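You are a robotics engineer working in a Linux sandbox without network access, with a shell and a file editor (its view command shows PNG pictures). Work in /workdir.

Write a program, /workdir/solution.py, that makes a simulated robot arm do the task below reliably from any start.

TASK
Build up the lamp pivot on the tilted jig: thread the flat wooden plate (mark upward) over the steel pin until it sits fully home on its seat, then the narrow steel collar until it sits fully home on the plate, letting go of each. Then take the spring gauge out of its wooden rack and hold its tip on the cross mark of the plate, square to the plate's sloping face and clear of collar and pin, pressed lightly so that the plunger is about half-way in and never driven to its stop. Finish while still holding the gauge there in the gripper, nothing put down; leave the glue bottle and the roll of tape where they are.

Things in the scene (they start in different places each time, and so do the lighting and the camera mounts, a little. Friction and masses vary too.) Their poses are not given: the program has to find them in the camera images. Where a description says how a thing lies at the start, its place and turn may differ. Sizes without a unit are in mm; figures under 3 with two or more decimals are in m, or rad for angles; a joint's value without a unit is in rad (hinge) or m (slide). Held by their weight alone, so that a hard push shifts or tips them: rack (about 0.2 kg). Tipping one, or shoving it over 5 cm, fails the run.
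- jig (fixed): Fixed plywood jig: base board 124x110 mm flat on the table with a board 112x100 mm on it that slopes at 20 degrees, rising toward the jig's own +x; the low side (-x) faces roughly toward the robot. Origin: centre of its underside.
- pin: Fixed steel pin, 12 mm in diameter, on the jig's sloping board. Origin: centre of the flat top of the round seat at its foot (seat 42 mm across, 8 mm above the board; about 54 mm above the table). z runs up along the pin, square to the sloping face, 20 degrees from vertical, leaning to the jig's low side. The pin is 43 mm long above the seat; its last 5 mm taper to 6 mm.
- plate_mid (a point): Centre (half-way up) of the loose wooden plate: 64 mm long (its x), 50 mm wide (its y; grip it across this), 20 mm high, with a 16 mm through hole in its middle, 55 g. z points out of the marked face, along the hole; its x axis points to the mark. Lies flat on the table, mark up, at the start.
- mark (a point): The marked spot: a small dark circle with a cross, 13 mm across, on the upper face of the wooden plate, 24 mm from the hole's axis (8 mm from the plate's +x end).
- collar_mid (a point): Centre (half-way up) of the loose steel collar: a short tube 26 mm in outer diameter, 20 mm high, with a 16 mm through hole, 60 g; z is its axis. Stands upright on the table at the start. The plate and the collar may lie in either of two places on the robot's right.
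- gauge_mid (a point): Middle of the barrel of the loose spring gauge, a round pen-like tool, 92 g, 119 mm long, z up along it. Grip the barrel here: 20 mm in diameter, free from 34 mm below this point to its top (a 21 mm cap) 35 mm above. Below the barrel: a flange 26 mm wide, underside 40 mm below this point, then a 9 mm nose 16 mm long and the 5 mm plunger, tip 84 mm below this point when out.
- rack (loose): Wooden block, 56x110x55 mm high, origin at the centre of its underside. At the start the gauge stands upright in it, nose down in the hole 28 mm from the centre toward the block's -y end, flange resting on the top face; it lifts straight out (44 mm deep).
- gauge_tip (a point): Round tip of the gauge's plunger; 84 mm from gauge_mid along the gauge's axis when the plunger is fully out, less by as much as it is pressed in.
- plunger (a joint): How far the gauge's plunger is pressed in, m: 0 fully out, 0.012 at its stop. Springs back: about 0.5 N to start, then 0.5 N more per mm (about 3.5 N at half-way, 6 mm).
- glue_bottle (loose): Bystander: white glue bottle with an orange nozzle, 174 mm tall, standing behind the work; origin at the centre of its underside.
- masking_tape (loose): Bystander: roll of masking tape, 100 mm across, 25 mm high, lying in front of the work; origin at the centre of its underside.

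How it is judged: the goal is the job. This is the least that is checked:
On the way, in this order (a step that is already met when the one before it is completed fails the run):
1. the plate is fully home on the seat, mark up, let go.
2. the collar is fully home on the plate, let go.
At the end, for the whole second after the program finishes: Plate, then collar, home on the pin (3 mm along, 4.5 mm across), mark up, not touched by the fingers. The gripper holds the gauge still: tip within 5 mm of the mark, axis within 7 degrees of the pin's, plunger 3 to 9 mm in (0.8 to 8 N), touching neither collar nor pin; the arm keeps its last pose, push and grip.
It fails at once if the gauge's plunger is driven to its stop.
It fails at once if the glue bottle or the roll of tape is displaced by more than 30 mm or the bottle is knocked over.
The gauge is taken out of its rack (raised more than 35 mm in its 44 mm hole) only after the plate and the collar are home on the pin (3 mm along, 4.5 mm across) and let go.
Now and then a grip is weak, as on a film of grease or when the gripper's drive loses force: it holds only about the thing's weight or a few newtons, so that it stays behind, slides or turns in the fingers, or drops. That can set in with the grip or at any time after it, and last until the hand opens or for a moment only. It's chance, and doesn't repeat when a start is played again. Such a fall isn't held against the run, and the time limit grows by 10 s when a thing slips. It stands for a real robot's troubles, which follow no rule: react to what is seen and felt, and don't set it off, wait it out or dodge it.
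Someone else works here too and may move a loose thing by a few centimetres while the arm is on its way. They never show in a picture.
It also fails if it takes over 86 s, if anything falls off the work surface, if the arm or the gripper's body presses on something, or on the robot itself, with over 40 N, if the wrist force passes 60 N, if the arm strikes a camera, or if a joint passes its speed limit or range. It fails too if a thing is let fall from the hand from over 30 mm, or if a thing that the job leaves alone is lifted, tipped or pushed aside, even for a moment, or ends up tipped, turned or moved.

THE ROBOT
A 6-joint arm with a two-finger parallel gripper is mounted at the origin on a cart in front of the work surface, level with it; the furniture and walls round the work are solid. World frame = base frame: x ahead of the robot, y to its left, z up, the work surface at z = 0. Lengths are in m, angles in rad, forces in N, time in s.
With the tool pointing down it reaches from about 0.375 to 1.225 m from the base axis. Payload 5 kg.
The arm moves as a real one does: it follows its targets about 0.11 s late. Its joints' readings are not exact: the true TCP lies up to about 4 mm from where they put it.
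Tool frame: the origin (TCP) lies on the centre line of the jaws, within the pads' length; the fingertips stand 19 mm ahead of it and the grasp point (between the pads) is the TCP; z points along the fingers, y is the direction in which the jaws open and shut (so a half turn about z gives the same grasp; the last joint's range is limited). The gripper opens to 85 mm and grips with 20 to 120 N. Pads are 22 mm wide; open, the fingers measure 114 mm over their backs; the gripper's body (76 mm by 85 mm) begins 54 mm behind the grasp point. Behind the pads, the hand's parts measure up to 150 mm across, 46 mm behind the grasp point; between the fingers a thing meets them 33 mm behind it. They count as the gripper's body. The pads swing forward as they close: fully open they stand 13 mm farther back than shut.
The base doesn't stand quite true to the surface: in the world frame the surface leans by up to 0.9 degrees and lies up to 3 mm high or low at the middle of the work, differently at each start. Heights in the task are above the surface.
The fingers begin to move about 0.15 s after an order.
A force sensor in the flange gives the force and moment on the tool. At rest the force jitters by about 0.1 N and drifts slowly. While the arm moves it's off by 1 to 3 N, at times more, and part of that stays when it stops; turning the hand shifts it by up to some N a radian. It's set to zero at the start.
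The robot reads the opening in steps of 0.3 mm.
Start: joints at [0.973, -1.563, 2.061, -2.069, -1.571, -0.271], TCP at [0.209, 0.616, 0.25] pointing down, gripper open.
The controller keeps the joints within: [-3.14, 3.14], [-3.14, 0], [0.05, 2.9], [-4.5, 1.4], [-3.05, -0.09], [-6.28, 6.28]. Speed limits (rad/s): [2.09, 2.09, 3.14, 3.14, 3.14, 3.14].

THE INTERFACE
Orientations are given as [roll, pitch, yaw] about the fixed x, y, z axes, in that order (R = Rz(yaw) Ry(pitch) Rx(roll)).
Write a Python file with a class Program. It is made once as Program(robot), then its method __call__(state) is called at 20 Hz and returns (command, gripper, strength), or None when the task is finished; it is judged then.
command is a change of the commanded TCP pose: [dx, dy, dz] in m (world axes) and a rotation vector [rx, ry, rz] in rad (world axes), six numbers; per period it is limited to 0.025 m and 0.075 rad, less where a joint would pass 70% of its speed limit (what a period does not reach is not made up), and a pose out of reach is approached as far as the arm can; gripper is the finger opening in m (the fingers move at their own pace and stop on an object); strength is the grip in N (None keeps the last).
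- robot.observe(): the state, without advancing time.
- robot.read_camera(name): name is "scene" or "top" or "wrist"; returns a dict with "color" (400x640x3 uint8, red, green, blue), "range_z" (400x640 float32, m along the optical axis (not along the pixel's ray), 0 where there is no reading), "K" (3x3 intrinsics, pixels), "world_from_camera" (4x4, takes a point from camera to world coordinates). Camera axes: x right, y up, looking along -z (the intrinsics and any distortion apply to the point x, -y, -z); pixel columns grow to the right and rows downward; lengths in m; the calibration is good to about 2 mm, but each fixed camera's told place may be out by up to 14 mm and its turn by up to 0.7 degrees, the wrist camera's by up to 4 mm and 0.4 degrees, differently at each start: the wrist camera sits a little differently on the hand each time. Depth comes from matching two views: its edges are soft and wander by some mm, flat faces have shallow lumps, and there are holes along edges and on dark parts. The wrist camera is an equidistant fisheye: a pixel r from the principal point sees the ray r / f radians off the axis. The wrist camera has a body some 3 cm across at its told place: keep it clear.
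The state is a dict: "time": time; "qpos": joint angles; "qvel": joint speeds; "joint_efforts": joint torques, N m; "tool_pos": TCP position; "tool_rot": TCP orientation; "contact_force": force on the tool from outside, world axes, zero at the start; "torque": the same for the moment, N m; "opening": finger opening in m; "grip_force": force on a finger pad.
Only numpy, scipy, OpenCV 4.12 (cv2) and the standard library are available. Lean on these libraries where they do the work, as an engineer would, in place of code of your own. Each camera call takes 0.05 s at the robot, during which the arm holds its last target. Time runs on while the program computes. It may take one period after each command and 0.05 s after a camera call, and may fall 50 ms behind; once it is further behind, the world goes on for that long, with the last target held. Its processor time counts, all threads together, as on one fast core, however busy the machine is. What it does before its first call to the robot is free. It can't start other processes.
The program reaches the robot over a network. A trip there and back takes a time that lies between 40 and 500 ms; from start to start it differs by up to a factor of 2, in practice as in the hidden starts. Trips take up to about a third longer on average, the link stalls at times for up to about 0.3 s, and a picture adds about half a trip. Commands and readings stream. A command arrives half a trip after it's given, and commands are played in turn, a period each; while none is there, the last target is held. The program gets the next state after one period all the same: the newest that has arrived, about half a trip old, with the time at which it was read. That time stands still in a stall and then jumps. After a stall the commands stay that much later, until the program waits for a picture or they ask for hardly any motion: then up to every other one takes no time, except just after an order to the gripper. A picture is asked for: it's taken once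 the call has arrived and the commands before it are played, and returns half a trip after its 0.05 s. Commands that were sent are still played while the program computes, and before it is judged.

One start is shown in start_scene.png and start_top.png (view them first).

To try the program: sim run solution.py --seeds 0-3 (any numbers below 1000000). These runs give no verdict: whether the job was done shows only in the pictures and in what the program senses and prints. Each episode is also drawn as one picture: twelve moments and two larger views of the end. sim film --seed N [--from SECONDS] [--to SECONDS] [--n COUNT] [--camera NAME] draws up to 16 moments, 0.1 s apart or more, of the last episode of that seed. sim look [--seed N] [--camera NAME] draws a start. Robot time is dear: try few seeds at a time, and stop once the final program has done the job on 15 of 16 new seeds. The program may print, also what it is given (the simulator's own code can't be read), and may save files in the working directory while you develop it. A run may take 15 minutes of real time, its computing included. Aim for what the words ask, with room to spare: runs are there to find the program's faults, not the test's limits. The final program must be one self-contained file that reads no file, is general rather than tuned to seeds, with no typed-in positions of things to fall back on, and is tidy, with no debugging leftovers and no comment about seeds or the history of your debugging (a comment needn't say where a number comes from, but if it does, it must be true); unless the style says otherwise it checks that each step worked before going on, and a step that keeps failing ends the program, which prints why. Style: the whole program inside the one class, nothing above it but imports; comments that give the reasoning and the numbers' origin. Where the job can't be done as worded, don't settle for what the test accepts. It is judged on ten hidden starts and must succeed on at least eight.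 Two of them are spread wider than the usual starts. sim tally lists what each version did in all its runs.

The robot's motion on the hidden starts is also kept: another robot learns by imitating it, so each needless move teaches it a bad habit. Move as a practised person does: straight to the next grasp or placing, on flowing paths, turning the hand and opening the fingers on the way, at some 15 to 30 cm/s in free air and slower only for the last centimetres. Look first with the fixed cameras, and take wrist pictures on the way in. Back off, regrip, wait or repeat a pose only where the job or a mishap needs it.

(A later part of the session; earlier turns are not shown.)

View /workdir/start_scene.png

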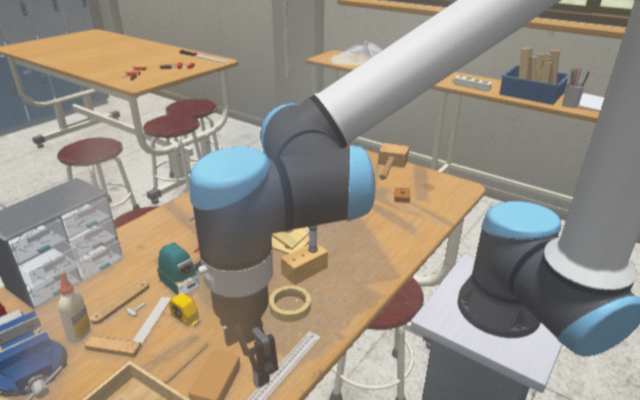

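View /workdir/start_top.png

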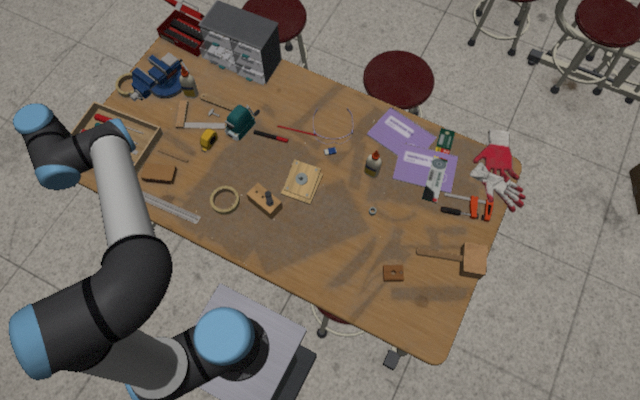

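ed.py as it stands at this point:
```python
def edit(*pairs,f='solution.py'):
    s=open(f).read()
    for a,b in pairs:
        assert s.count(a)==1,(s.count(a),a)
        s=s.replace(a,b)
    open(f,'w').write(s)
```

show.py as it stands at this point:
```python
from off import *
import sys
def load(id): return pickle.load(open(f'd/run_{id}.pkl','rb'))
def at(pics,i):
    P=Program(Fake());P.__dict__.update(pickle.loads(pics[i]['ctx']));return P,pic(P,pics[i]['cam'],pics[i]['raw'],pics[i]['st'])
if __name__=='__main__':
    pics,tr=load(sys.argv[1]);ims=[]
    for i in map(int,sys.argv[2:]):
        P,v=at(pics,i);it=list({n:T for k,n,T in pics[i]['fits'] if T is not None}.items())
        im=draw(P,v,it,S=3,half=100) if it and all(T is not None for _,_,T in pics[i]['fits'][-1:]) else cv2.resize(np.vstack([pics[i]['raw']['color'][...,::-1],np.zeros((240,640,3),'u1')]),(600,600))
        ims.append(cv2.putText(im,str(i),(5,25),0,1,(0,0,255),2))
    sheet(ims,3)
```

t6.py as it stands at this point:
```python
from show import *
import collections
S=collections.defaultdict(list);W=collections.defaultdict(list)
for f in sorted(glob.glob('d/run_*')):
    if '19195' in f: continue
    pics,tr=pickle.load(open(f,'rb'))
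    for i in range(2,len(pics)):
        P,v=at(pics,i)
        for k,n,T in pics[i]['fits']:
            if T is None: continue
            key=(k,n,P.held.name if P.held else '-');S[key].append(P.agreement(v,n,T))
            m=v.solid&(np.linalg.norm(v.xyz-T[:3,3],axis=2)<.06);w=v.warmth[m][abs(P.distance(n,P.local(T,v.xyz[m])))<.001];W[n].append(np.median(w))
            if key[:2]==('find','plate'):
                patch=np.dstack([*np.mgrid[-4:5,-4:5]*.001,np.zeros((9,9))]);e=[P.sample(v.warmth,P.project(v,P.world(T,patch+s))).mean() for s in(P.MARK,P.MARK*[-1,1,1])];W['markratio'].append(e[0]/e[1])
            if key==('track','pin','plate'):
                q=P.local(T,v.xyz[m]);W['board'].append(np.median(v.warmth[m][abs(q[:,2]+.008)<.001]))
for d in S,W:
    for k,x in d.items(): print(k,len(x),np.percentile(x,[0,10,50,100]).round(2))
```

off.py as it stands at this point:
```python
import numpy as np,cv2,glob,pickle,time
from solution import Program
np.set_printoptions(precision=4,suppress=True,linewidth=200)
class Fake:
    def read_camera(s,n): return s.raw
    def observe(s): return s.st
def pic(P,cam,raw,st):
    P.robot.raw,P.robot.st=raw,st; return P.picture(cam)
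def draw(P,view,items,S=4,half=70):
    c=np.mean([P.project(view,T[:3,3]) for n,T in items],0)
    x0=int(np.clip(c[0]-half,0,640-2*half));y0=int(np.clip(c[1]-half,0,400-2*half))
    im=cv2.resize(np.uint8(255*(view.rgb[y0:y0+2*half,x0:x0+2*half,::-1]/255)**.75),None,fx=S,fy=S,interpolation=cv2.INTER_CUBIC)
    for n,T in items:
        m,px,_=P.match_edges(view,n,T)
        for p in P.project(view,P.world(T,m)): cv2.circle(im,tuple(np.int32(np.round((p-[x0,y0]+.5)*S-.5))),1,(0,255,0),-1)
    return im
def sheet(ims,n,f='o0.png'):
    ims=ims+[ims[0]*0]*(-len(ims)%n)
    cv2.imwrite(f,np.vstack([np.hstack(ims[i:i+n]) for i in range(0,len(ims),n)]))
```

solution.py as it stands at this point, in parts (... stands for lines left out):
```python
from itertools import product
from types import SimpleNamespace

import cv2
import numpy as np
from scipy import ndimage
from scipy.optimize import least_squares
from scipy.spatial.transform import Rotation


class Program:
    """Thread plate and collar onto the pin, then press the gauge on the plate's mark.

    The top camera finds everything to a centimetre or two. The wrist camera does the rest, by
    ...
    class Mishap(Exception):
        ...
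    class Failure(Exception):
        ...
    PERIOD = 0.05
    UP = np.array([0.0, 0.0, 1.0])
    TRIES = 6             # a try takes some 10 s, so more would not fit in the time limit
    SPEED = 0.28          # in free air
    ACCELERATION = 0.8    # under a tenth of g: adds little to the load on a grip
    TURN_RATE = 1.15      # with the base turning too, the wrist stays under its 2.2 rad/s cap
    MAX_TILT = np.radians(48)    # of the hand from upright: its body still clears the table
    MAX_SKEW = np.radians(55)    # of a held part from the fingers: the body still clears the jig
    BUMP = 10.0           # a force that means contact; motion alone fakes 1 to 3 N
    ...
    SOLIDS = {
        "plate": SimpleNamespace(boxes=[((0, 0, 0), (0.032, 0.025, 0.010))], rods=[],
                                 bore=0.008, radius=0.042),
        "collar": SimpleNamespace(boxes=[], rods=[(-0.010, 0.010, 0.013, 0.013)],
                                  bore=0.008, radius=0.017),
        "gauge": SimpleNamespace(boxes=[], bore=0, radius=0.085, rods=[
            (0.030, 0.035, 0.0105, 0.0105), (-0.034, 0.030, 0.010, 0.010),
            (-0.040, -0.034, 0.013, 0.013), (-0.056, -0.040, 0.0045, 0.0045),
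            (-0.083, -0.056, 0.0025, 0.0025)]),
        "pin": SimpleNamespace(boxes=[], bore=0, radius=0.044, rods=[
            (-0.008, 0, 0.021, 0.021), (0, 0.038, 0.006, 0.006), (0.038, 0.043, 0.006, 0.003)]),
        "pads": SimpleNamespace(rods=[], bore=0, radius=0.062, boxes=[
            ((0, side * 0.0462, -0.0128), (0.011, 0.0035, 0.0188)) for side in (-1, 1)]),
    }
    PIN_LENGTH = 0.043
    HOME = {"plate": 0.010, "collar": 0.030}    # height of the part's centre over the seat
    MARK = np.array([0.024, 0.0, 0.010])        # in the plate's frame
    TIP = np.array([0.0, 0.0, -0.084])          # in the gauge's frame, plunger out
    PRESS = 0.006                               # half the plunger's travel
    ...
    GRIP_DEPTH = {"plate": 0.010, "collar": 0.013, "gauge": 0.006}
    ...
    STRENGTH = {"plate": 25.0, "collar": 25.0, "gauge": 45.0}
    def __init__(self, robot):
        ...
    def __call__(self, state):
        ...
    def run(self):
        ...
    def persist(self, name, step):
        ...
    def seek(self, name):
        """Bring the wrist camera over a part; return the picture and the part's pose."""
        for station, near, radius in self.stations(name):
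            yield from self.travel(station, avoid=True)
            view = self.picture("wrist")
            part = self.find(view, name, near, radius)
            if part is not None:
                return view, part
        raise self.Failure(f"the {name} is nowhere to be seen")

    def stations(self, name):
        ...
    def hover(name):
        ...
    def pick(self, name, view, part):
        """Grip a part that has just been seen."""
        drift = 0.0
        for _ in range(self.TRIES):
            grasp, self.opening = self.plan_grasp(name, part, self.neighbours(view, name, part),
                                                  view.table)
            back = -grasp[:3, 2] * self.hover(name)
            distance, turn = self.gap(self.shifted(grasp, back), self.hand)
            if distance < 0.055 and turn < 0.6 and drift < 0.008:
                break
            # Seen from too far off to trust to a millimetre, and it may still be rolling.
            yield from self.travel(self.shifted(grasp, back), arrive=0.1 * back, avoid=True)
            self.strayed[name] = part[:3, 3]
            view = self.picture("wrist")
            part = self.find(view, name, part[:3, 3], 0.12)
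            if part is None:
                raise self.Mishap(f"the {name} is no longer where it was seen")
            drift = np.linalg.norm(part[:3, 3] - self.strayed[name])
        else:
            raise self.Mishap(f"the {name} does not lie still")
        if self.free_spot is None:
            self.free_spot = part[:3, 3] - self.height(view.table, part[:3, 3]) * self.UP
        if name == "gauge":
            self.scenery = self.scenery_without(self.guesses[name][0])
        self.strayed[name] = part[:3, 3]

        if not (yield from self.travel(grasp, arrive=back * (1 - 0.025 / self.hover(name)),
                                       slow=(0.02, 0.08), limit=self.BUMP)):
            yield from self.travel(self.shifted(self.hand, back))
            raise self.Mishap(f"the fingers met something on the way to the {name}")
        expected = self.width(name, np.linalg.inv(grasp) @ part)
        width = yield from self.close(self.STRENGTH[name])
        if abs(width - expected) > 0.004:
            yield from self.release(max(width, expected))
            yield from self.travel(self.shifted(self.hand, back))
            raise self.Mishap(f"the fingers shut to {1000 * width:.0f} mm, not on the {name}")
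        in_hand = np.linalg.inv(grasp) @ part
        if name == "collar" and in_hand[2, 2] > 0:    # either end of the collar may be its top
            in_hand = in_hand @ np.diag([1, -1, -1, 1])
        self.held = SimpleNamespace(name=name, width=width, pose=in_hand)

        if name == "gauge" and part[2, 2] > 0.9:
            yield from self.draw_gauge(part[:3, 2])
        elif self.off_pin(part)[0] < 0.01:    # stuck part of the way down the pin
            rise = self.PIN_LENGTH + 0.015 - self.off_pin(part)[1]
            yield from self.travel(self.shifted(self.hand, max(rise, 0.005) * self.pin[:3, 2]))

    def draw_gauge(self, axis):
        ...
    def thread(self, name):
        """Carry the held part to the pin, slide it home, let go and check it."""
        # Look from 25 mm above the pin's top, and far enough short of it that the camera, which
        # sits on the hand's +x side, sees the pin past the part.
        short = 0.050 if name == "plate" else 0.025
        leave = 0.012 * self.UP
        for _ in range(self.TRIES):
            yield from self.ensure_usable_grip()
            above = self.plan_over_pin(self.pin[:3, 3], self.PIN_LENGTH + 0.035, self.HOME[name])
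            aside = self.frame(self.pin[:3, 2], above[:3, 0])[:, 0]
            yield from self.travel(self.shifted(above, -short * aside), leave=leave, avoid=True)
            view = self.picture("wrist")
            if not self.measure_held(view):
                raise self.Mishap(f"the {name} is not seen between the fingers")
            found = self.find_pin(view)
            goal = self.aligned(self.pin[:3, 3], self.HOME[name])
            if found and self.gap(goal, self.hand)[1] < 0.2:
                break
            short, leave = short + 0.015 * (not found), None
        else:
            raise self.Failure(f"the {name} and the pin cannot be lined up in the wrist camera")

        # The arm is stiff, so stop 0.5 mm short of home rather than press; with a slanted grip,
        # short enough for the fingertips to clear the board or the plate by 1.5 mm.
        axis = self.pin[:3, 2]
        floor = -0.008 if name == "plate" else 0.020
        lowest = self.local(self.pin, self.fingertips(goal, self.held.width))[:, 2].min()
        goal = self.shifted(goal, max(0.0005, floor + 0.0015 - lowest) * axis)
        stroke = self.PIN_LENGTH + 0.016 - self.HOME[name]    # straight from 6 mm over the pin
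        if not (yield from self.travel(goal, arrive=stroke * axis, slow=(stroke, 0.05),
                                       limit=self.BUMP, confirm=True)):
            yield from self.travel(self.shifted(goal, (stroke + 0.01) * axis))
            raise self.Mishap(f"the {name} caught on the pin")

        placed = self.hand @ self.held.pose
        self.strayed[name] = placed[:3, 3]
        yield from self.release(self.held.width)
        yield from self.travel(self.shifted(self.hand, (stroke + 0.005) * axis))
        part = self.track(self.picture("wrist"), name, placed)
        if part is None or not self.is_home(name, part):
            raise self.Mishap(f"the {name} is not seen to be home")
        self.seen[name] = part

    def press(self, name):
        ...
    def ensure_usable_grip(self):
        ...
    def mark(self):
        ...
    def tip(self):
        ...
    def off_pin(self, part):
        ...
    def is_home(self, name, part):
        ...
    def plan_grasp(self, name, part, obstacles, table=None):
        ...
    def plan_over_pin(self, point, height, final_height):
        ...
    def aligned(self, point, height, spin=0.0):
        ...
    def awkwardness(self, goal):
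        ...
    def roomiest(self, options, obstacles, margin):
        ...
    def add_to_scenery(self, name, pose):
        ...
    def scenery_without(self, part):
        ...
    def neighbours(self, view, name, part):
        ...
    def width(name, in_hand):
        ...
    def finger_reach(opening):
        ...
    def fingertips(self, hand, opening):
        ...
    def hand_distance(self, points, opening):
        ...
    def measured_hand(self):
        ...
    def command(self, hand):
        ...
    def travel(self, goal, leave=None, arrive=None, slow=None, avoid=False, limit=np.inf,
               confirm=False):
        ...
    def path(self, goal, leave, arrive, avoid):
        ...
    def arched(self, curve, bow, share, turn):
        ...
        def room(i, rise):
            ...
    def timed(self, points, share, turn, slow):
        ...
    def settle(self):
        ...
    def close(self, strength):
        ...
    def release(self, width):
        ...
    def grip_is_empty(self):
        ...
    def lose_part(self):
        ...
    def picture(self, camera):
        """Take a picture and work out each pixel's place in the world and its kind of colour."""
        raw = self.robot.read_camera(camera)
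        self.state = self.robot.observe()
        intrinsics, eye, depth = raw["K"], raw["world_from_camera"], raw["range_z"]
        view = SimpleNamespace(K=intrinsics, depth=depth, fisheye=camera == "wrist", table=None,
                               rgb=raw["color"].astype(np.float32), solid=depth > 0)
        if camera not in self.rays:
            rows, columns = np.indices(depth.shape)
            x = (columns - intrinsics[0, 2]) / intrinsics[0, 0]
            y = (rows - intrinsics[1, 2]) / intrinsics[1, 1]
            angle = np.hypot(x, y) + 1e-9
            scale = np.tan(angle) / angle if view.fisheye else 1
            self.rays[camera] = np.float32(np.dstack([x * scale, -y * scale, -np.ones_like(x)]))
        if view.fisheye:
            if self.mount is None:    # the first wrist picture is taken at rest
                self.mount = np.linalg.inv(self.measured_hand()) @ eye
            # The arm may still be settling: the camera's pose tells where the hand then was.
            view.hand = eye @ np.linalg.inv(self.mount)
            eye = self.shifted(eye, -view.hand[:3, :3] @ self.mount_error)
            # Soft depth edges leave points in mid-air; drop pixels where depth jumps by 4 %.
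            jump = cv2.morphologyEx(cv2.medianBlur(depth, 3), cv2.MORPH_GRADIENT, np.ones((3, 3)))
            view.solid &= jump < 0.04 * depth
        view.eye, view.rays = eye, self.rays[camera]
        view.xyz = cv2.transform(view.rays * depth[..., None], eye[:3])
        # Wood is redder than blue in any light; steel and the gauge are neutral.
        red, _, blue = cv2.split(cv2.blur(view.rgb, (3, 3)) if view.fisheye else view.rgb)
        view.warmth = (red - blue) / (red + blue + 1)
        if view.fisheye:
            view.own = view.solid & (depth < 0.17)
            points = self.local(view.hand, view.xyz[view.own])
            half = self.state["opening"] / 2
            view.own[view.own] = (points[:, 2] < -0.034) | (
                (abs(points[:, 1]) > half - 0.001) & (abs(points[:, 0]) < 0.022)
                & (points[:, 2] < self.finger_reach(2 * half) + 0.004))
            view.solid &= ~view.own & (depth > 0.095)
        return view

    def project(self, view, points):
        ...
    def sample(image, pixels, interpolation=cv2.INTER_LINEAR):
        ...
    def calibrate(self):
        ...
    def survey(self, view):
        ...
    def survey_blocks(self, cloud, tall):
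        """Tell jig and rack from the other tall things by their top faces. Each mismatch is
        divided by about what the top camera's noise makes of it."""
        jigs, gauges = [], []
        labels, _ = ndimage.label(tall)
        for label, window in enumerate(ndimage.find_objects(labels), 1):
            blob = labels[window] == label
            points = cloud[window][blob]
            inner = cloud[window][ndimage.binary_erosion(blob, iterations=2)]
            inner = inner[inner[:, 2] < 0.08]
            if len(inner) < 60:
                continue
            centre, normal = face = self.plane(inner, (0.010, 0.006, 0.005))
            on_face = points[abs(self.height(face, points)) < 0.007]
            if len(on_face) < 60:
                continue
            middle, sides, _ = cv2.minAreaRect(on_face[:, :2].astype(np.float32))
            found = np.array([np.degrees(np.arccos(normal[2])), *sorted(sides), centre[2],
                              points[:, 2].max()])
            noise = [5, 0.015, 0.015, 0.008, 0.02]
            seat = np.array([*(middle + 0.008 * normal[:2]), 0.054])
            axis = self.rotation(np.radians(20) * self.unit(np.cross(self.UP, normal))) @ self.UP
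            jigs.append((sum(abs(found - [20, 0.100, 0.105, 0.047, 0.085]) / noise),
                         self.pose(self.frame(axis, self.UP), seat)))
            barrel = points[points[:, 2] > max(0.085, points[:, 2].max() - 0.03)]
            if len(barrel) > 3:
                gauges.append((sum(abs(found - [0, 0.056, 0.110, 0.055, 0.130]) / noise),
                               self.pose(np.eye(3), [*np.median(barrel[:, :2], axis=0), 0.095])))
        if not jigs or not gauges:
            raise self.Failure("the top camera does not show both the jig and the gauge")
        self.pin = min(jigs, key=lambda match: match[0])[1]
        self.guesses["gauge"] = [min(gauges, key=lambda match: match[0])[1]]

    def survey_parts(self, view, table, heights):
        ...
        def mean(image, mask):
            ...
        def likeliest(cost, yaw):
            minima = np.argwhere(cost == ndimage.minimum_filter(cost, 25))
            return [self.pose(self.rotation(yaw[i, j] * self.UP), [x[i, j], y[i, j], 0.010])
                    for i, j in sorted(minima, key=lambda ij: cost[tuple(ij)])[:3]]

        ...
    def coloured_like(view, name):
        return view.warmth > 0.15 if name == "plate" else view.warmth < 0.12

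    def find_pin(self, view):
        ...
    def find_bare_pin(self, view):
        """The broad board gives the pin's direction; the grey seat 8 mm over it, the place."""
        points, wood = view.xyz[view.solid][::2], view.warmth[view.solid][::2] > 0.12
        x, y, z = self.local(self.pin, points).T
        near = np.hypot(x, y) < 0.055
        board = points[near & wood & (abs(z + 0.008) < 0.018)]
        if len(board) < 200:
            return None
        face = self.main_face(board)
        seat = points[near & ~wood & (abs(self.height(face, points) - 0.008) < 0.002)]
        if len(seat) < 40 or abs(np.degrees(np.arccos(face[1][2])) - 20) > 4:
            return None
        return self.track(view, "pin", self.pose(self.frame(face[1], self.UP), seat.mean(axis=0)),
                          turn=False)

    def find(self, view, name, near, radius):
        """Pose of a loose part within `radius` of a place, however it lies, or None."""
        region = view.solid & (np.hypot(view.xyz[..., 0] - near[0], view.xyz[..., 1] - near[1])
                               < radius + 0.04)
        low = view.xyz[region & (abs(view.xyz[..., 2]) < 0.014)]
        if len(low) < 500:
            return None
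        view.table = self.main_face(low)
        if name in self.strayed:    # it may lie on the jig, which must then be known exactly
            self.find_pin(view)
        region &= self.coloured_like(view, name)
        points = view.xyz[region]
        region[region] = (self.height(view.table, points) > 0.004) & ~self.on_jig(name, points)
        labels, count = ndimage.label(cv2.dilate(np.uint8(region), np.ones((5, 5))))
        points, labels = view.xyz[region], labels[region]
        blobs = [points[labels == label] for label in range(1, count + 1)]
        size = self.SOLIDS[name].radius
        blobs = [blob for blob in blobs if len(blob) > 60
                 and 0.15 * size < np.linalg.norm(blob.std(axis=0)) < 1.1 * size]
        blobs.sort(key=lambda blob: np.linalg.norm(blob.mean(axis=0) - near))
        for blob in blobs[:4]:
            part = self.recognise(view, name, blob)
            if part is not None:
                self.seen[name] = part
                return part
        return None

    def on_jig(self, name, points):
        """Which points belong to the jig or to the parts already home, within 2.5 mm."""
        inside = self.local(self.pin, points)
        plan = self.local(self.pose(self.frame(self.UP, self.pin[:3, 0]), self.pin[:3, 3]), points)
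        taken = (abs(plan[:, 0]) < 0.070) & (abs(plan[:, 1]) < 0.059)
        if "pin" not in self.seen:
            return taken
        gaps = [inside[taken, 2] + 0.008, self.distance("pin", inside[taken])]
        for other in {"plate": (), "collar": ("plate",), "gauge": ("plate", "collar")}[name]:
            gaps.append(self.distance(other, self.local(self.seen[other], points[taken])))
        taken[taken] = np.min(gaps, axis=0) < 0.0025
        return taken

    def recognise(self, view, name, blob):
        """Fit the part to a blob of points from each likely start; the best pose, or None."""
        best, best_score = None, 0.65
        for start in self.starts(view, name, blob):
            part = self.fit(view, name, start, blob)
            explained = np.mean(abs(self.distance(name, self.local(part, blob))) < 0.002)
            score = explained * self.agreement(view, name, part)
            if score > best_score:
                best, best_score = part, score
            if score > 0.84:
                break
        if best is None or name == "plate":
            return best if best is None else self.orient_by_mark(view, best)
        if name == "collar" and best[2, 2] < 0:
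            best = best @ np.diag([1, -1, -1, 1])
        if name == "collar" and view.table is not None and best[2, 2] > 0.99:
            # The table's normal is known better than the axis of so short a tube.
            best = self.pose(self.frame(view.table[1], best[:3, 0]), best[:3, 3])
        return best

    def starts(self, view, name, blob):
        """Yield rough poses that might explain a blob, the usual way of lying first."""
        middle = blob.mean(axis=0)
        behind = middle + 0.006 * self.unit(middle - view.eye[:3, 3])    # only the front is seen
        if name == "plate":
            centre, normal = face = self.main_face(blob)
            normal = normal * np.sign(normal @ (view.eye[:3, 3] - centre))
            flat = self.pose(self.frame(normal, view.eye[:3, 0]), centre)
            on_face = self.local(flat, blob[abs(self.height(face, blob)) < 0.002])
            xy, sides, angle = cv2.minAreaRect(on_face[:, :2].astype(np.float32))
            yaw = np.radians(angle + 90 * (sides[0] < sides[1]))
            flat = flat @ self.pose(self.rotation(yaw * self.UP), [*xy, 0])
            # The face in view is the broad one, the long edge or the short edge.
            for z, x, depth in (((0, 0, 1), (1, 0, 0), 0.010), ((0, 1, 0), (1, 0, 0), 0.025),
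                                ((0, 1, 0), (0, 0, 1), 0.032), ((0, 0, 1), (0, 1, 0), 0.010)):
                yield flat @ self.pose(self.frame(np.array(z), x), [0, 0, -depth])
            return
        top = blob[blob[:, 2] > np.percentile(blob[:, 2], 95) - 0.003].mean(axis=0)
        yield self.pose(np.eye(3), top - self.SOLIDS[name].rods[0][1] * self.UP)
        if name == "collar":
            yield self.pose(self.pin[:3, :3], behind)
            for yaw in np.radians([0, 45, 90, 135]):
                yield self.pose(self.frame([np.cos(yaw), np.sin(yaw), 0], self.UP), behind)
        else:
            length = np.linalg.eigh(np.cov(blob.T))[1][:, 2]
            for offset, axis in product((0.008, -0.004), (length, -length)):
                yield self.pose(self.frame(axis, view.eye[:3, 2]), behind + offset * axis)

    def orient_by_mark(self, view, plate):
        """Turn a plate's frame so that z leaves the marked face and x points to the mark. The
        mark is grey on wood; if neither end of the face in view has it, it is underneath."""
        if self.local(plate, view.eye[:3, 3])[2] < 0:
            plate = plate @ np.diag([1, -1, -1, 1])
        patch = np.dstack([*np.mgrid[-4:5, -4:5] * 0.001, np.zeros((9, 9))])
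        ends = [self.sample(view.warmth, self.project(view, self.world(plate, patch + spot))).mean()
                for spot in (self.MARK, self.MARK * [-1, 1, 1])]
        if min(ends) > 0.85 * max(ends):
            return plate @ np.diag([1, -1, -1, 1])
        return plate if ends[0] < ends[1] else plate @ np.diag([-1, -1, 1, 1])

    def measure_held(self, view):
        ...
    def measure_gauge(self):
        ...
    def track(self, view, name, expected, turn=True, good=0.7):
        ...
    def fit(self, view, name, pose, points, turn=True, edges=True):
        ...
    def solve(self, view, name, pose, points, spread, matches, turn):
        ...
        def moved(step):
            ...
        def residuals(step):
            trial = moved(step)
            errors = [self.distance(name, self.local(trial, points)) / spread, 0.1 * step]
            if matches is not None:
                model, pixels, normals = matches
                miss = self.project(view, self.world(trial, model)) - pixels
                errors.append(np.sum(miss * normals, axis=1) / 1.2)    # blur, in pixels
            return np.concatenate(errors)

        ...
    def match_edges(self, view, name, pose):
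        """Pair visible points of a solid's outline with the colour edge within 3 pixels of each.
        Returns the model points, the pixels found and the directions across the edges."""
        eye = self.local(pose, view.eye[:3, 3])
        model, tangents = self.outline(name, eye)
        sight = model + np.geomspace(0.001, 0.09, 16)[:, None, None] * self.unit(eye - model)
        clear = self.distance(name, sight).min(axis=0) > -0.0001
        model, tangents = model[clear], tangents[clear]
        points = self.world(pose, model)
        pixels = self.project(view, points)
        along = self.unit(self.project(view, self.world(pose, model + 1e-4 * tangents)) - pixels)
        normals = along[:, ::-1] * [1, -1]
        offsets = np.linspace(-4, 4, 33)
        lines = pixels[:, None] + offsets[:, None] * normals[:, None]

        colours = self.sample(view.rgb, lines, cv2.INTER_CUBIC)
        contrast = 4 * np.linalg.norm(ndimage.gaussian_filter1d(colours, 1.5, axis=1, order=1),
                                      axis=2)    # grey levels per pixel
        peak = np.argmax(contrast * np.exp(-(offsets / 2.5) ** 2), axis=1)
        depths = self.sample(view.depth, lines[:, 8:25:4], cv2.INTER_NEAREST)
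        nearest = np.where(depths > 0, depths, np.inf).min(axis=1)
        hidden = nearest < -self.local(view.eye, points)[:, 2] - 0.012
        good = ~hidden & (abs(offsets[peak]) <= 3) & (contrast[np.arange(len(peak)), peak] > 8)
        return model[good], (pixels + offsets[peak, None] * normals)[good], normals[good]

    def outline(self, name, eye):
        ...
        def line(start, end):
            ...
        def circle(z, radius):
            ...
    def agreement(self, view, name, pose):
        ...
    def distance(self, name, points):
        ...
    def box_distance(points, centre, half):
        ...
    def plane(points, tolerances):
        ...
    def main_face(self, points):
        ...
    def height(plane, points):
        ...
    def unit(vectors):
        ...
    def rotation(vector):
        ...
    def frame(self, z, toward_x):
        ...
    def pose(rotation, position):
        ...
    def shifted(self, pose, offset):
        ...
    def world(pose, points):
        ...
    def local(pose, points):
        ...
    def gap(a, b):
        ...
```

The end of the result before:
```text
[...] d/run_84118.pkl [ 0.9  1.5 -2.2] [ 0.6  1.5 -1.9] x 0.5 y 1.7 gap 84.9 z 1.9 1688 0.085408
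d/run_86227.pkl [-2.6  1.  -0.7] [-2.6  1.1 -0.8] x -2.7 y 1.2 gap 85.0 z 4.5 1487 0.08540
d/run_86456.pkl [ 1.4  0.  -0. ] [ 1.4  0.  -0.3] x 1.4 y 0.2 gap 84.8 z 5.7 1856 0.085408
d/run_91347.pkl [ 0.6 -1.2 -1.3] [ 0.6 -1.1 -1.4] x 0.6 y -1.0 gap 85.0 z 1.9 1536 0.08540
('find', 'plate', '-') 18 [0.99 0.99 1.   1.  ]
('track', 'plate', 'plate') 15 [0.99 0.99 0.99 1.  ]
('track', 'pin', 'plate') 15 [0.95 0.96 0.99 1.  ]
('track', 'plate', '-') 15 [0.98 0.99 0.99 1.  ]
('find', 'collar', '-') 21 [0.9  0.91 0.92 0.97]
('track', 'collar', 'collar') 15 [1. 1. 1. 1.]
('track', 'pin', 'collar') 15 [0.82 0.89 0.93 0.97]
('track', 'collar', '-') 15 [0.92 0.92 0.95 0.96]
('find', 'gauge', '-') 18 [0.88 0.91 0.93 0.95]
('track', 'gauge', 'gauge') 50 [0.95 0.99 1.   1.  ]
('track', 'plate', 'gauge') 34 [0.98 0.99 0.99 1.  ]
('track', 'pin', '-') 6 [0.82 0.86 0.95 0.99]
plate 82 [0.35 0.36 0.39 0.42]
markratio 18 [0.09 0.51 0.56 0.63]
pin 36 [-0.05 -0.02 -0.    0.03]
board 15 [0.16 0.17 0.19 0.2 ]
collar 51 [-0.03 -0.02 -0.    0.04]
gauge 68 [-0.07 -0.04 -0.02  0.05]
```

```bash
cd /workdir; export OMP_NUM_THREADS=1 OPENBLAS_NUM_THREADS=1; python3 - <<'E'
from ed import edit
edit(("""        ends = [self.sample(view.warmth, self.project(view, self.world(plate, patch + spot))).mean()
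                for spot in (self.MARK, self.MARK * [-1, 1, 1])]
        if min(ends) > 0.85 * max(ends):
""","""        close = view.solid & (np.linalg.norm(view.xyz - plate[:3, 3], axis=2) < 0.024)
        wood, ends = np.median(view.warmth[close]), []
        for spot in (self.MARK, self.MARK * [-1, 1, 1]):
            points = self.world(plate, patch + spot)
            pixels = self.project(view, points)
            shown = np.linalg.norm(self.sample(view.xyz, pixels) - points, axis=2) < 0.004
            # The mark measures about 0.55 of the wood's warmth. An end hidden by a finger counts
            # as marked only if the other end is plain.
            ends.append(self.sample(view.warmth, pixels)[shown].mean() / wood
                        if shown.mean() > 0.5 else 0.78)
        if min(ends) > 0.82:
"""),
("view.warmth[view.solid][::2] > 0.12","view.warmth[view.solid][::2] > 0.10"),
("""        part = self.track(self.picture("wrist"), name, placed)
""","""        view = self.picture("wrist")
        part = self.track(view, name, placed)
        if part is not None and name == "plate":
            part = self.orient_by_mark(view, part)
"""),
("# Wood is redder than blue in any light; steel and the gauge are neutral.","# Warmth measures about 0.4 on the plate, 0.2 on the jig, and 0 on steel and the gauge."),
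("        model, tangents = model[clear], tangents[clear]\n","        if not clear.any():\n            return None\n        model, tangents = model[clear], tangents[clear]\n"))
E
cat > t7.py <<'E'
import show
from show import *
import warnings,traceback
s=open('solution.py').read().replace("            return [self.pose(self.rotation(yaw[i, j]","            print([(round(float(cost[i,j]),2),round(float(x[i,j]),2),round(float(y[i,j]),2)) for i,j in sorted(minima,key=lambda ij:cost[tuple(ij)])[:2]],end=' ')\n            return [self.pose(self.rotation(yaw[i, j]").replace("        self.pin = min(jigs","        print(np.sort([j[0] for j in jigs])[:2].round(1),np.sort([j[0] for j in gauges])[:2].round(1),end=' ')\n        self.pin = min(jigs")
g={};exec(s,g);show.Program=g['Program']
for f in sorted(glob.glob('d/run_*')):
    pics,tr=pickle.load(open(f,'rb'));P,v=at(pics,0);P.survey(v);print()
    if len(sys.argv)>1: continue
    for i in range(2,len(pics)):
        for n in ('plate','collar','gauge'):
            P,v=at(pics,i)
            if P.held or (n!='plate' and 'pin' not in P.seen) or (n=='gauge' and 'collar' not in P.seen): continue
            P.strayed[n]=P.hand[:3,3];t=time.process_time()
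            try: T=P.find(v,n,P.hand[:3,3],.35)
            except Exception: traceback.print_exc();continue
            ref=[x for k,m,x in pics[i]['fits'] if m==n and x is not None];t=time.process_time()-t
            if ref and (T is None or np.linalg.norm(T[:3,3]-ref[0][:3,3])>.002 or n=='plate' and P.gap(T,ref[0])[1]>.1): print('  MISS',f,i,n,T is None)
            if not ref and T is not None and not P.is_home(n,T) and np.linalg.norm(T[:3,3]-P.guesses[n][0][:3,3])>.03: print('  odd',f,i,n,T[:3,3],T[:3,2],P.off_pin(T))
            if t>.6: print('  slow',n,t)
E
python3 t7.py
```

```text
[1.7 6.3] [ 2.2 16.1] [(0.29, 0.55, -0.22), (0.48, 0.78, -0.47)] [(0.34, 0.44, -0.22), (0.96, 0.73, -0.43)] 
  odd d/run_10679.pkl 7 plate [0.5947 0.0784 0.0645] [-0.3345  0.0889  0.9382] (np.float64(0.0013534825206920464), np.float64(0.006187921326262672))
  odd d/run_10679.pkl 8 plate [0.4798 0.1748 0.047 ] [-0.    -0.003  1.   ] (np.float64(0.14608876820774608), np.float64(0.03797681287715917))
  odd d/run_10679.pkl 8 collar [0.5866 0.0808 0.083 ] [ 0.9208 -0.2834  0.2681] (np.float64(0.006168432983361924), np.float64(0.02798461334928117))
[1.2 7.2] [ 0.9 15.4] [(0.28, 0.38, -0.33), (0.74, 0.75, -0.5)] [(0.3, 0.59, -0.14), (0.84, 0.73, -0.43)] 
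  odd d/run_19195.pkl 8 plate [ 0.5819 -0.0429  0.0445] [-0.0139 -0.9949  0.0999] (np.float64(0.021083488781587455), np.float64(-0.009931963237523841))
  odd d/run_19195.pkl 9 gauge [ 0.7736 -0.2556 -0.0029] [-0.8356  0.5492  0.0103] (np.float64(0.272626476523988), np.float64(-0.1385782888797038))
  odd d/run_19195.pkl 10 gauge [ 0.7328 -0.1089  0.0158] [0.1867 0.0146 0.9823] (np.float64(0.15313281857097838), np.float64(-0.09214141850159013))
[0.7 6.2] [ 2.1 14.9] [(0.41, 0.6, -0.26), (0.73, 0.75, -0.52)] [(0.4, 0.43, -0.35), (0.69, 0.72, -0.44)] 
  odd d/run_34262.pkl 5 plate [ 0.7521 -0.4885 -0.0197] [0.5596 0.8189 0.1274] (np.float64(0.4802986576110265), np.float64(-0.118910642985927))
  odd d/run_34262.pkl 7 plate [ 0.5436 -0.0426  0.0577] [-0.3478 -0.0349  0.9369] (np.float64(0.0035195971154571744), np.float64(0.005521700977223095))
  odd d/run_34262.pkl 8 plate [ 0.3803  0.1521 -0.0061] [0.4391 0.8962 0.0643] (np.float64(0.2633246794533827), np.float64(0.0004938153672497255))
  odd d/run_34262.pkl 8 collar [0.5704 0.4587 0.0302] [-0.0481 -0.9984  0.0305] (np.float64(0.4999496508956262), np.float64(-0.04343586339880032))
[0.8 6.8] [ 1.6 15.6] [(0.34, 0.49, -0.13), (0.7, 0.76, -0.51)] [(0.35, 0.5, -0.27), (0.92, 0.73, -0.44)] 
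  odd d/run_49477.pkl 4 collar [ 0.7681 -0.1109  0.0306] [-0.4611 -0.8708  0.1708] (np.float64(0.10699432978862143), np.float64(-0.05773684836307915))
  odd d/run_49477.pkl 5 plate [ 0.6812 -0.0429  0.0696] [-0.3078  0.066   0.9492] (np.float64(0.011333136792170939), np.float64(0.00892101697550615))
  odd d/run_49477.pkl 7 gauge [ 0.7672 -0.1149  0.0899] [ 0.3623 -0.5077  0.7817] (np.float64(0.12495377983916717), np.float64(-0.0017468502642937161))
  odd d/run_49477.pkl 8 plate [0.5331 0.3555 0.0523] [ 0.0212 -0.0077  0.9997] (np.float64(0.4149677843434824), np.float64(0.05160946925327061))
[1.  6.8] [ 1.8 14. ] [(0.3, 0.58, -0.21), (0.61, 0.75, -0.5)] [(0.26, 0.44, -0.29), (0.79, 0.72, -0.42)] 
  odd d/run_55536.pkl 4 collar [ 0.7575 -0.19   -0.0066] [ 0.0188 -0.0117  0.9998] (np.float64(0.13213766365641172), np.float64(-0.08649105966819261))
  odd d/run_55536.pkl 5 plate [ 0.54   -0.3881  0.0123] [0.9227 0.2671 0.2782] (np.float64(0.36255619569502484), np.float64(-0.01747437953328265))
  odd d/run_55536.pkl 7 plate [ 0.6843 -0.058   0.0597] [-0.3123  0.0869  0.946 ] (np.float64(0.0003275919210881067), np.float64(0.006823677451076245))
  slow gauge 0.6399093859999994
  odd d/run_55536.pkl 8 plate [0.5424 0.3235 0.0468] [ 0.0189 -0.0065  0.9998] (np.float64(0.4035785314801149), np.float64(0.07363649596059785))
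  odd d/run_55536.pkl 8 collar [0.572  0.4592 0.0344] [-0.0386 -0.9992  0.0117] (np.float64(0.5281892849823178), np.float64(0.06394158130725448))
[0.5 6.7] [ 2.  16.5] [(0.36, 0.62, -0.15), (0.6, 0.77, -0.55)] [(0.47, 0.57, -0.29), (0.65, 0.73, -0.43)] 
  odd d/run_59189.pkl 5 plate [ 0.9289 -0.2942 -0.0275] [-0.9693 -0.2394  0.0557] (np.float64(0.4273040449315466), np.float64(-0.22693805029410266))
  slow gauge 0.6175657769999994
  odd d/run_59189.pkl 8 plate [0.5217 0.2418 0.0489] [ 0.0122 -0.0082  0.9999] (np.float64(0.23907163212344362), np.float64(0.033220705885228796))
[1.5 7. ] [ 1.4 23.1] [(0.36, 0.63, -0.2), (0.59, 0.75, -0.47)] [(0.34, 0.44, -0.18), (0.82, 0.71, -0.41)] 
[1.1 6.2] [ 1.8 10. ] [(0.32, 0.5, -0.27), (0.71, 0.75, -0.51)] [(0.42, 0.49, -0.16), (0.73, 0.71, -0.41)] 
  slow gauge 0.6503067899999984
[0.9 5.3] [ 1.3 13.6] [(0.37, 0.68, -0.17), (0.74, 0.79, -0.47)] [(0.36, 0.47, -0.22), (0.89, 0.75, -0.43)] 
  slow gauge 0.6563508319999976
  odd d/run_67892.pkl 8 plate [0.5696 0.4608 0.02  ] [0.0182 0.9996 0.0214] (np.float64(0.4302031648385133), np.float64(-0.0014112250320627295))
[0.9 6. ] [ 3.3 16.3] [(0.38, 0.65, -0.29), (0.61, 0.76, -0.5)] [(0.38, 0.58, -0.21), (0.79, 0.73, -0.41)] 
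  odd d/run_75594.pkl 5 plate [ 0.5639 -0.0988  0.043 ] [ 0.0796 -0.9931  0.0861] (np.float64(0.0200607446938746), np.float64(-0.011112338030836432))
  odd d/run_75594.pkl 8 plate [0.5641 0.3013 0.0473] [ 0.0047 -0.0136  0.9999] (np.float64(0.3782129727561537), np.float64(0.029626244168938453))
[1.3 7.8] [ 0.7 18.3] [(0.3, 0.46, -0.22), (0.7, 0.34, 0.1)] [(0.23, 0.59, -0.23), (0.96, 0.33, 0.02)] 
  odd d/run_83399.pkl 4 collar [0.7104 0.3692 0.0051] [-0.6588 -0.08    0.748 ] (np.float64(0.2911546897656956), np.float64(-0.14408749093905932))
  odd d/run_83399.pkl 5 plate [ 0.9281 -0.2955 -0.0264] [-0.9819 -0.1862  0.0349] (np.float64(0.6504502488762507), np.float64(-0.18997849948110124))
  odd d/run_83399.pkl 6 plate [ 0.9279 -0.2948 -0.0263] [-0.9891 -0.1469  0.0112] (np.float64(0.649787014439746), np.float64(-0.18987513877389844))
  odd d/run_83399.pkl 7 plate [ 0.9285 -0.2955 -0.0262] [-0.9867 -0.1608  0.0222] (np.float64(0.6507411204080441), np.float64(-0.18992156377245148))
  slow gauge 0.6846592330000014
  odd d/run_83399.pkl 10 plate [0.4213 0.3673 0.0444] [0.006  0.0034 1.    ] (np.float64(0.18946223703732812), np.float64(-0.013395478921563586))
[0.9 6.2] [ 1.  14.8] [(0.35, 0.42, -0.17), (0.83, 0.77, -0.45)] [(0.3, 0.65, -0.21), (0.78, 0.72, -0.41)] 
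  odd d/run_83913.pkl 10 gauge [ 0.9345 -0.216  -0.0013] [-0.9634  0.268   0.0008] (np.float64(0.2718308718353952), np.float64(-0.12136857918095913))
  odd d/run_83913.pkl 17 plate [ 0.6747 -0.0718  0.0623] [-0.3283 -0.0975  0.9395] (np.float64(0.0026279177968969543), np.float64(0.005251831770767965))
  odd d/run_83913.pkl 17 collar [ 0.6682 -0.0746  0.0809] [-0.3206 -0.0875  0.9432] (np.float64(0.0018544139017157972), np.float64(0.025166356801372747))
  odd d/run_83913.pkl 18 plate [ 0.6663 -0.0551  0.0412] [-0.6297  0.7646 -0.1375] (np.float64(0.02355857509131088), np.float64(-0.013486251373750783))
  odd d/run_83913.pkl 18 collar [0.7335 0.0693 0.0063] [-0.6644 -0.7465  0.0372] (np.float64(0.14071364626821728), np.float64(-0.08018051269269368))
[1.3 8.1] [ 1.9 13.2] [(0.33, 0.37, -0.31), (0.6, 0.77, -0.54)] [(0.44, 0.63, -0.22), (0.73, 0.73, -0.42)] 
  odd d/run_84118.pkl 7 plate [ 0.7661 -0.4867  0.0098] [0.0681 0.1343 0.9886] (np.float64(0.5434668137626413), np.float64(-0.07283367016228541))
  odd d/run_84118.pkl 9 plate [0.5345 0.0106 0.0604] [-0.319  -0.0762  0.9447] (np.float64(0.0021189801570812993), np.float64(0.006063111938394536))
  odd d/run_84118.pkl 9 gauge [0.6915 0.3078 0.0026] [-0.1788  0.9833 -0.0326] (np.float64(0.3149742703990326), np.float64(-0.12248688688158822))
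  odd d/run_84118.pkl 10 plate [0.532  0.0101 0.0602] [-0.3129 -0.0654  0.9475] (np.float64(0.0066007550200278126), np.float64(0.008028861611792814))
  odd d/run_84118.pkl 10 collar [0.526  0.0082 0.0789] [-0.3183 -0.0611  0.946 ] (np.float64(0.006751551238544396), np.float64(0.027666500801474543))
[0.7 7.4] [ 2.1 19.5] [(0.28, 0.4, -0.3), (0.9, 0.52, -0.39)] [(0.35, 0.54, -0.17), (1.13, 0.55, -0.07)] 
  odd d/run_86227.pkl 8 plate [0.515  0.3265 0.0382] [-0.0053  0.0001  1.    ] (np.float64(0.39335664129544906), np.float64(0.009945787107050802))
  odd d/run_86227.pkl 10 collar [0.5705 0.4595 0.025 ] [ 0.0179 -0.9998  0.0111] (np.float64(0.5363695626837486), np.float64(-0.004341772466139345))
[1.3 6.5] [ 2.6 14.8] [(0.31, 0.63, -0.2), (0.61, 0.76, -0.54)] [(0.49, 0.42, -0.29), (0.77, 0.71, -0.43)] 
  odd d/run_86456.pkl 6 plate [ 0.5418 -0.3786  0.0184] [0.8358 0.2162 0.5047] (np.float64(0.39650603446437177), np.float64(-0.056459431184318544))
  slow gauge 0.651408619999998
  odd d/run_86456.pkl 9 plate [ 0.4786  0.5058 -0.0209] [0.797  0.0235 0.6035] (np.float64(0.5112255776790241), np.float64(0.023361133464990056))
[0.8 5.3] [ 0.9 15.2] [(0.37, 0.64, -0.28), (0.62, 0.78, -0.54)] [(0.31, 0.41, -0.2), (0.69, 0.73, -0.43)] 
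  slow gauge 0.6525537209999968
numpy/_core/fromnumeric.py:3860: RuntimeWarning: Mean of empty slice.
  return _methods._mean(a, axis=axis, dtype=dtype,
numpy/_core/_methods.py:144: RuntimeWarning: invalid value encountered in divide
  ret = ret.dtype.type(ret / rcount)
```

```bash
cd /workdir; export OMP_NUM_THREADS=1 OPENBLAS_NUM_THREADS=1; python3 - <<'E'
from ed import edit
edit(("""            self.find_pin(view)
        region &=""","""            self.refresh_jig(view, name)
        region &="""),
("""    def on_jig(self""","""    def refresh_jig(self, view, missing):
        \"\"\"The joints' errors move the jig by some mm from one arm pose to another. Once the plate
        is home it is the better landmark: a collar on the pin would pass for part of the pin.\"\"\"
        if missing == "plate":
            self.find_pin(view)
            return
        plate = self.track(view, "plate", self.seen["plate"], good=0.96)
        if plate is not None:
            shift = plate[:3, 3] - self.seen["plate"][:3, 3]
            self.seen = {name: self.shifted(pose, shift) for name, pose in self.seen.items()}
            self.pin = self.seen["pin"]

    def on_jig(self"""))
E
cat > t8.py <<'E'
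from show import *
rows=[]
for f in sorted(glob.glob('d/run_*')):
    if '19195' in f: continue
    pics,tr=pickle.load(open(f,'rb'))
    known={n:[x for p in pics for k,m,x in p['fits'] if m==n and x is not None] for n in ('plate','collar','gauge')}
    for i in range(2,len(pics)):
        for n in known:
            P,v=at(pics,i)
            if P.held or (n!='plate' and 'pin' not in P.seen) or (n=='gauge' and 'collar' not in P.seen): continue
            P.strayed.pop(n,0);T=P.find(v,n,P.hand[:3,3],.35)
            if T is None: continue
            true=min(np.linalg.norm(T[:3,3]-x[:3,3]) for x in known[n])<.008
            eye=P.local(T,v.eye[:3,3]);model,_=P.outline(n,eye);low=P.height(v.table,P.world(T,model)).min()
            sight=model+np.geomspace(.001,.09,16)[:,None,None]*P.unit(eye-model);N=(P.distance(n,sight).min(0)>-1e-4).sum()
            m,px,nn=P.match_edges(v,n,T);e=abs(((P.project(v,P.world(T,m))-px)*nn).sum(1))
            rows.append((n,bool(true),round(float((e<1.3).sum()/N),2),round(low*1e3),round(float(np.linalg.norm(eye)),2)))
for n in known:
  for t in (True,False): print(n,t,sum(r[:2]==(n,t) for r in rows),sorted([r[2:] for r in rows if r[:2]==(n,t)],reverse=not t)[:14])
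E
python3 t8.py 2>&1 | grep -v -i -e warn -e 'ret'
```

```text
plate True 58 [(0.58, 41, 0.28), (0.61, 41, 0.26), (0.65, 41, 0.2), (0.68, 40, 0.26), (0.69, 0, 0.2), (0.69, 40, 0.2), (0.69, 40, 0.2), (0.7, 40, 0.2), (0.7, 41, 0.2), (0.72, 40, 0.2), (0.73, 40, 0.21), (0.74, 40, 0.2), (0.74, 41, 0.2), (0.75, 41, 0.2)]
plate False 21 [(0.62, -2, 0.37), (0.52, 0, 0.23), (0.47, 42, 0.27), (0.38, 6, 0.16), (0.38, -19, 0.3), (0.36, -56, 0.41), (0.35, -56, 0.52), (0.35, -56, 0.41), (0.3, 35, 0.26), (0.3, -56, 0.44), (0.29, 35, 0.26), (0.27, 35, 0.26), (0.24, -49, 0.38), (0.2, -12, 0.27)]
collar True 41 [(0.45, 66, 0.27), (0.57, 65, 0.27), (0.74, 67, 0.24), (0.81, 67, 0.18), (0.82, 0, 0.33), (0.82, 67, 0.18), (0.82, 67, 0.18), (0.83, 67, 0.18), (0.84, 67, 0.18), (0.85, 67, 0.18), (0.85, 67, 0.18), (0.86, 0, 0.2), (0.86, 0, 0.21), (0.86, 0, 0.21)]
collar False 7 [(0.54, -8, 0.41), (0.5, 19, 0.29), (0.48, 19, 0.28), (0.45, -9, 0.21), (0.42, 19, 0.28), (0.24, -11, 0.34), (0.09, 14, 0.3)]
gauge True 18 [(0.53, 12, 0.22), (0.59, 12, 0.21), (0.59, 12, 0.22), (0.6, 12, 0.21), (0.6, 12, 0.21), (0.61, 12, 0.21), (0.61, 12, 0.21), (0.62, 12, 0.21), (0.63, 12, 0.21), (0.63, 12, 0.21), (0.63, 12, 0.21), (0.63, 12, 0.21), (0.64, 12, 0.21), (0.65, -1, 0.33)]
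gauge False 4 [(0.57, 3, 0.17), (0.29, -4, 0.48), (0.16, 21, 0.27), (0.14, -14, 0.46)]
```

```bash
cd /workdir; export OMP_NUM_THREADS=1 OPENBLAS_NUM_THREADS=1; python3 - <<'E'
from ed import edit
edit(("from scipy.spatial.transform","from scipy.spatial import KDTree\nfrom scipy.spatial.transform"),
("""        blobs = [blob for blob in blobs if len(blob) > 60
                 and 0.15 * size < np.linalg.norm(blob.std(axis=0)) < 1.1 * size]
""","""        # What stood there from the start is no part, except at the jig and the rack.
        clutter = self.scenery
        for place in (self.pin, self.guesses["gauge"][0]):
            clutter = clutter[np.linalg.norm(clutter[:, :2] - place[:2, 3], axis=1) > 0.10]
        clutter = KDTree(clutter)
        blobs = [blob for blob in blobs if len(blob) > 60
                 and 0.15 * size < np.linalg.norm(blob.std(axis=0)) < 1.1 * size
                 and np.median(clutter.query(blob[::len(blob) // 30])[0]) > 0.018]
"""),
("""            if score > best_score:
                best, best_score = part, score
            if score > 0.84:
                break
""","""            if score > best_score and self.is_plausible(view, name, part):
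                best, best_score = part, score
            if best_score > 0.84:
                break
"""),
("""None, 0.65
""","""None, 0.65    # true fits score about 0.9
"""),
("""name == "collar" and view.table is not None and best""","""name == "collar" and best"""),
("""    def starts(self""","""    def is_plausible(self, view, name, part):
        \"\"\"A solid can also be fitted into the side of something larger. A real part stays above
        the table and shows most of its outline (less of the gauge's, whose nose may be hidden).\"\"\"
        matches = self.match_edges(view, name, part)
        edges = self.world(part, self.outline(name, self.UP)[0])
        return (matches is not None and self.height(view.table, edges).min() > -0.005
                and matches.support > (0.40 if name == "gauge" else 0.55))

    def starts(self"""),
("""                model, pixels, normals = matches
                miss = self.project(view, self.world(trial, model)) - pixels
                errors.append(np.sum(miss * normals,""","""                miss = self.project(view, self.world(trial, matches.model)) - matches.pixels
                errors.append(np.sum(miss * matches.normals,"""),
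("""        Returns the model points, the pixels found and the directions across the edges.\"\"\"""","""        Returns the model points, the pixels found, the directions across the edges, and the
        share of the outline that already lies on an edge.\"\"\""""),
("""        return model[good], (pixels + offsets[peak, None] * normals)[good], normals[good]
""","""        return SimpleNamespace(model=model[good], normals=normals[good],
                               pixels=(pixels + offsets[peak, None] * normals)[good],
                               support=np.mean(good & (abs(offsets[peak]) < 1.3)))
"""),
("""view.warmth > 0.15 if name == "plate" else view.warmth < 0.12""","""view.warmth > 0.22 if name == "plate" else abs(view.warmth + 0.04) < 0.16"""),
("np.linalg.norm(view.xyz - plate[:3, 3], axis=2) < 0.024","np.linalg.norm(view.xyz - plate[:3, 3], axis=2) < 0.028"),
("close = view.solid & (np.linalg","close = self.coloured_like(view, \"plate\") & (\n            np.linalg"))
edit(("m,px,_=P.match_edges(view,n,T)","m=P.match_edges(view,n,T).model"),f='off.py')
edit(("print([(round","0 and print([(round"),("        print(np.sort","        0 and print(np.sort"),("P.survey(v);print()","P.survey(v)"),("if len(sys.argv)>1:","if '19195' in f:"),f='t7.py')
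E
python3 t7.py; python3 t6.py
```

```text
  odd d/run_10679.pkl 7 plate [0.5948 0.0784 0.0645] [-0.3348  0.0855  0.9384] (np.float64(0.0013851287227430516), np.float64(0.006133065854264678))
  odd d/run_10679.pkl 8 plate [0.5939 0.0774 0.0647] [-0.3277  0.0929  0.9402] (np.float64(0.007146424698424592), np.float64(0.008041033788094865))
  odd d/run_34262.pkl 7 plate [ 0.5436 -0.0426  0.0576] [-0.3464 -0.0389  0.9373] (np.float64(0.0035786294705496668), np.float64(0.005440107342858871))
  odd d/run_34262.pkl 8 collar [ 0.5299 -0.0441  0.076 ] [ 0.9283 -0.2424  0.2819] (np.float64(0.008641421629410903), np.float64(0.03217111071074096))
  odd d/run_55536.pkl 5 plate [ 0.7681 -0.4869  0.0011] [ 0.0381 -0.0998  0.9943] (np.float64(0.4241240682885399), np.float64(-0.10734138141558543))
  odd d/run_55536.pkl 7 plate [ 0.6842 -0.058   0.0596] [-0.3132  0.0857  0.9458] (np.float64(0.0004582876402939495), np.float64(0.0067717027732705545))
  slow gauge 0.7556509710000014
  slow gauge 0.7618831019999988
  slow gauge 0.709407223000003
  slow gauge 0.7305151899999984
  slow gauge 0.6808966630000022
  slow gauge 0.7651353549999982
  slow gauge 0.6907189060000007
  slow gauge 0.6935199270000005
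  odd d/run_83913.pkl 17 plate [ 0.6746 -0.0717  0.0623] [-0.3242 -0.0941  0.9413] (np.float64(0.002741006736724271), np.float64(0.0052847760834905935))
  odd d/run_84118.pkl 7 plate [ 0.7661 -0.4869  0.0085] [0.1083 0.0829 0.9907] (np.float64(0.5436049143319812), np.float64(-0.07408393009215226))
  odd d/run_84118.pkl 9 plate [0.5346 0.0106 0.0603] [-0.3157 -0.0755  0.9458] (np.float64(0.0021206590133639684), np.float64(0.005981352113191651))
  odd d/run_84118.pkl 10 plate [0.5319 0.0101 0.0601] [-0.3117 -0.0705  0.9476] (np.float64(0.006638298714347942), np.float64(0.007882503329983718))
  odd d/run_84118.pkl 10 collar [0.5247 0.0086 0.0792] [ 0.8957 -0.3744  0.2399] (np.float64(0.002446882091734403), np.float64(0.029979065706119006))
  odd d/run_86456.pkl 6 plate [ 0.7673 -0.4879  0.0089] [0.0078 0.0348 0.9994] (np.float64(0.5099236938020804), np.float64(-0.14685619287547666))
  slow gauge 0.7268740190000003
  slow gauge 0.7430561080000047
('find', 'plate', '-') 18 [0.97 0.98 0.98 1.  ]
('track', 'plate', 'plate') 15 [0.97 0.98 0.99 0.99]
('track', 'pin', 'plate') 15 [0.95 0.96 0.99 1.  ]
('track', 'plate', '-') 15 [0.97 0.97 0.98 0.98]
('find', 'collar', '-') 21 [0.9  0.91 0.92 0.97]
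('track', 'collar', 'collar') 15 [1. 1. 1. 1.]
('track', 'pin', 'collar') 15 [0.82 0.89 0.93 0.97]
('track', 'collar', '-') 15 [0.92 0.92 0.95 0.96]
('find', 'gauge', '-') 18 [0.88 0.91 0.93 0.95]
('track', 'gauge', 'gauge') 50 [0.95 0.99 1.   1.  ]
('track', 'plate', 'gauge') 34 [0.95 0.97 0.98 1.  ]
('track', 'pin', '-') 6 [0.82 0.86 0.95 0.99]
plate 82 [0.35 0.36 0.39 0.42]
markratio 18 [0.09 0.51 0.56 0.63]
pin 36 [-0.05 -0.02 -0.    0.03]
board 15 [0.16 0.17 0.19 0.2 ]
collar 51 [-0.03 -0.02 -0.    0.04]
gauge 68 [-0.07 -0.04 -0.02  0.05]
```

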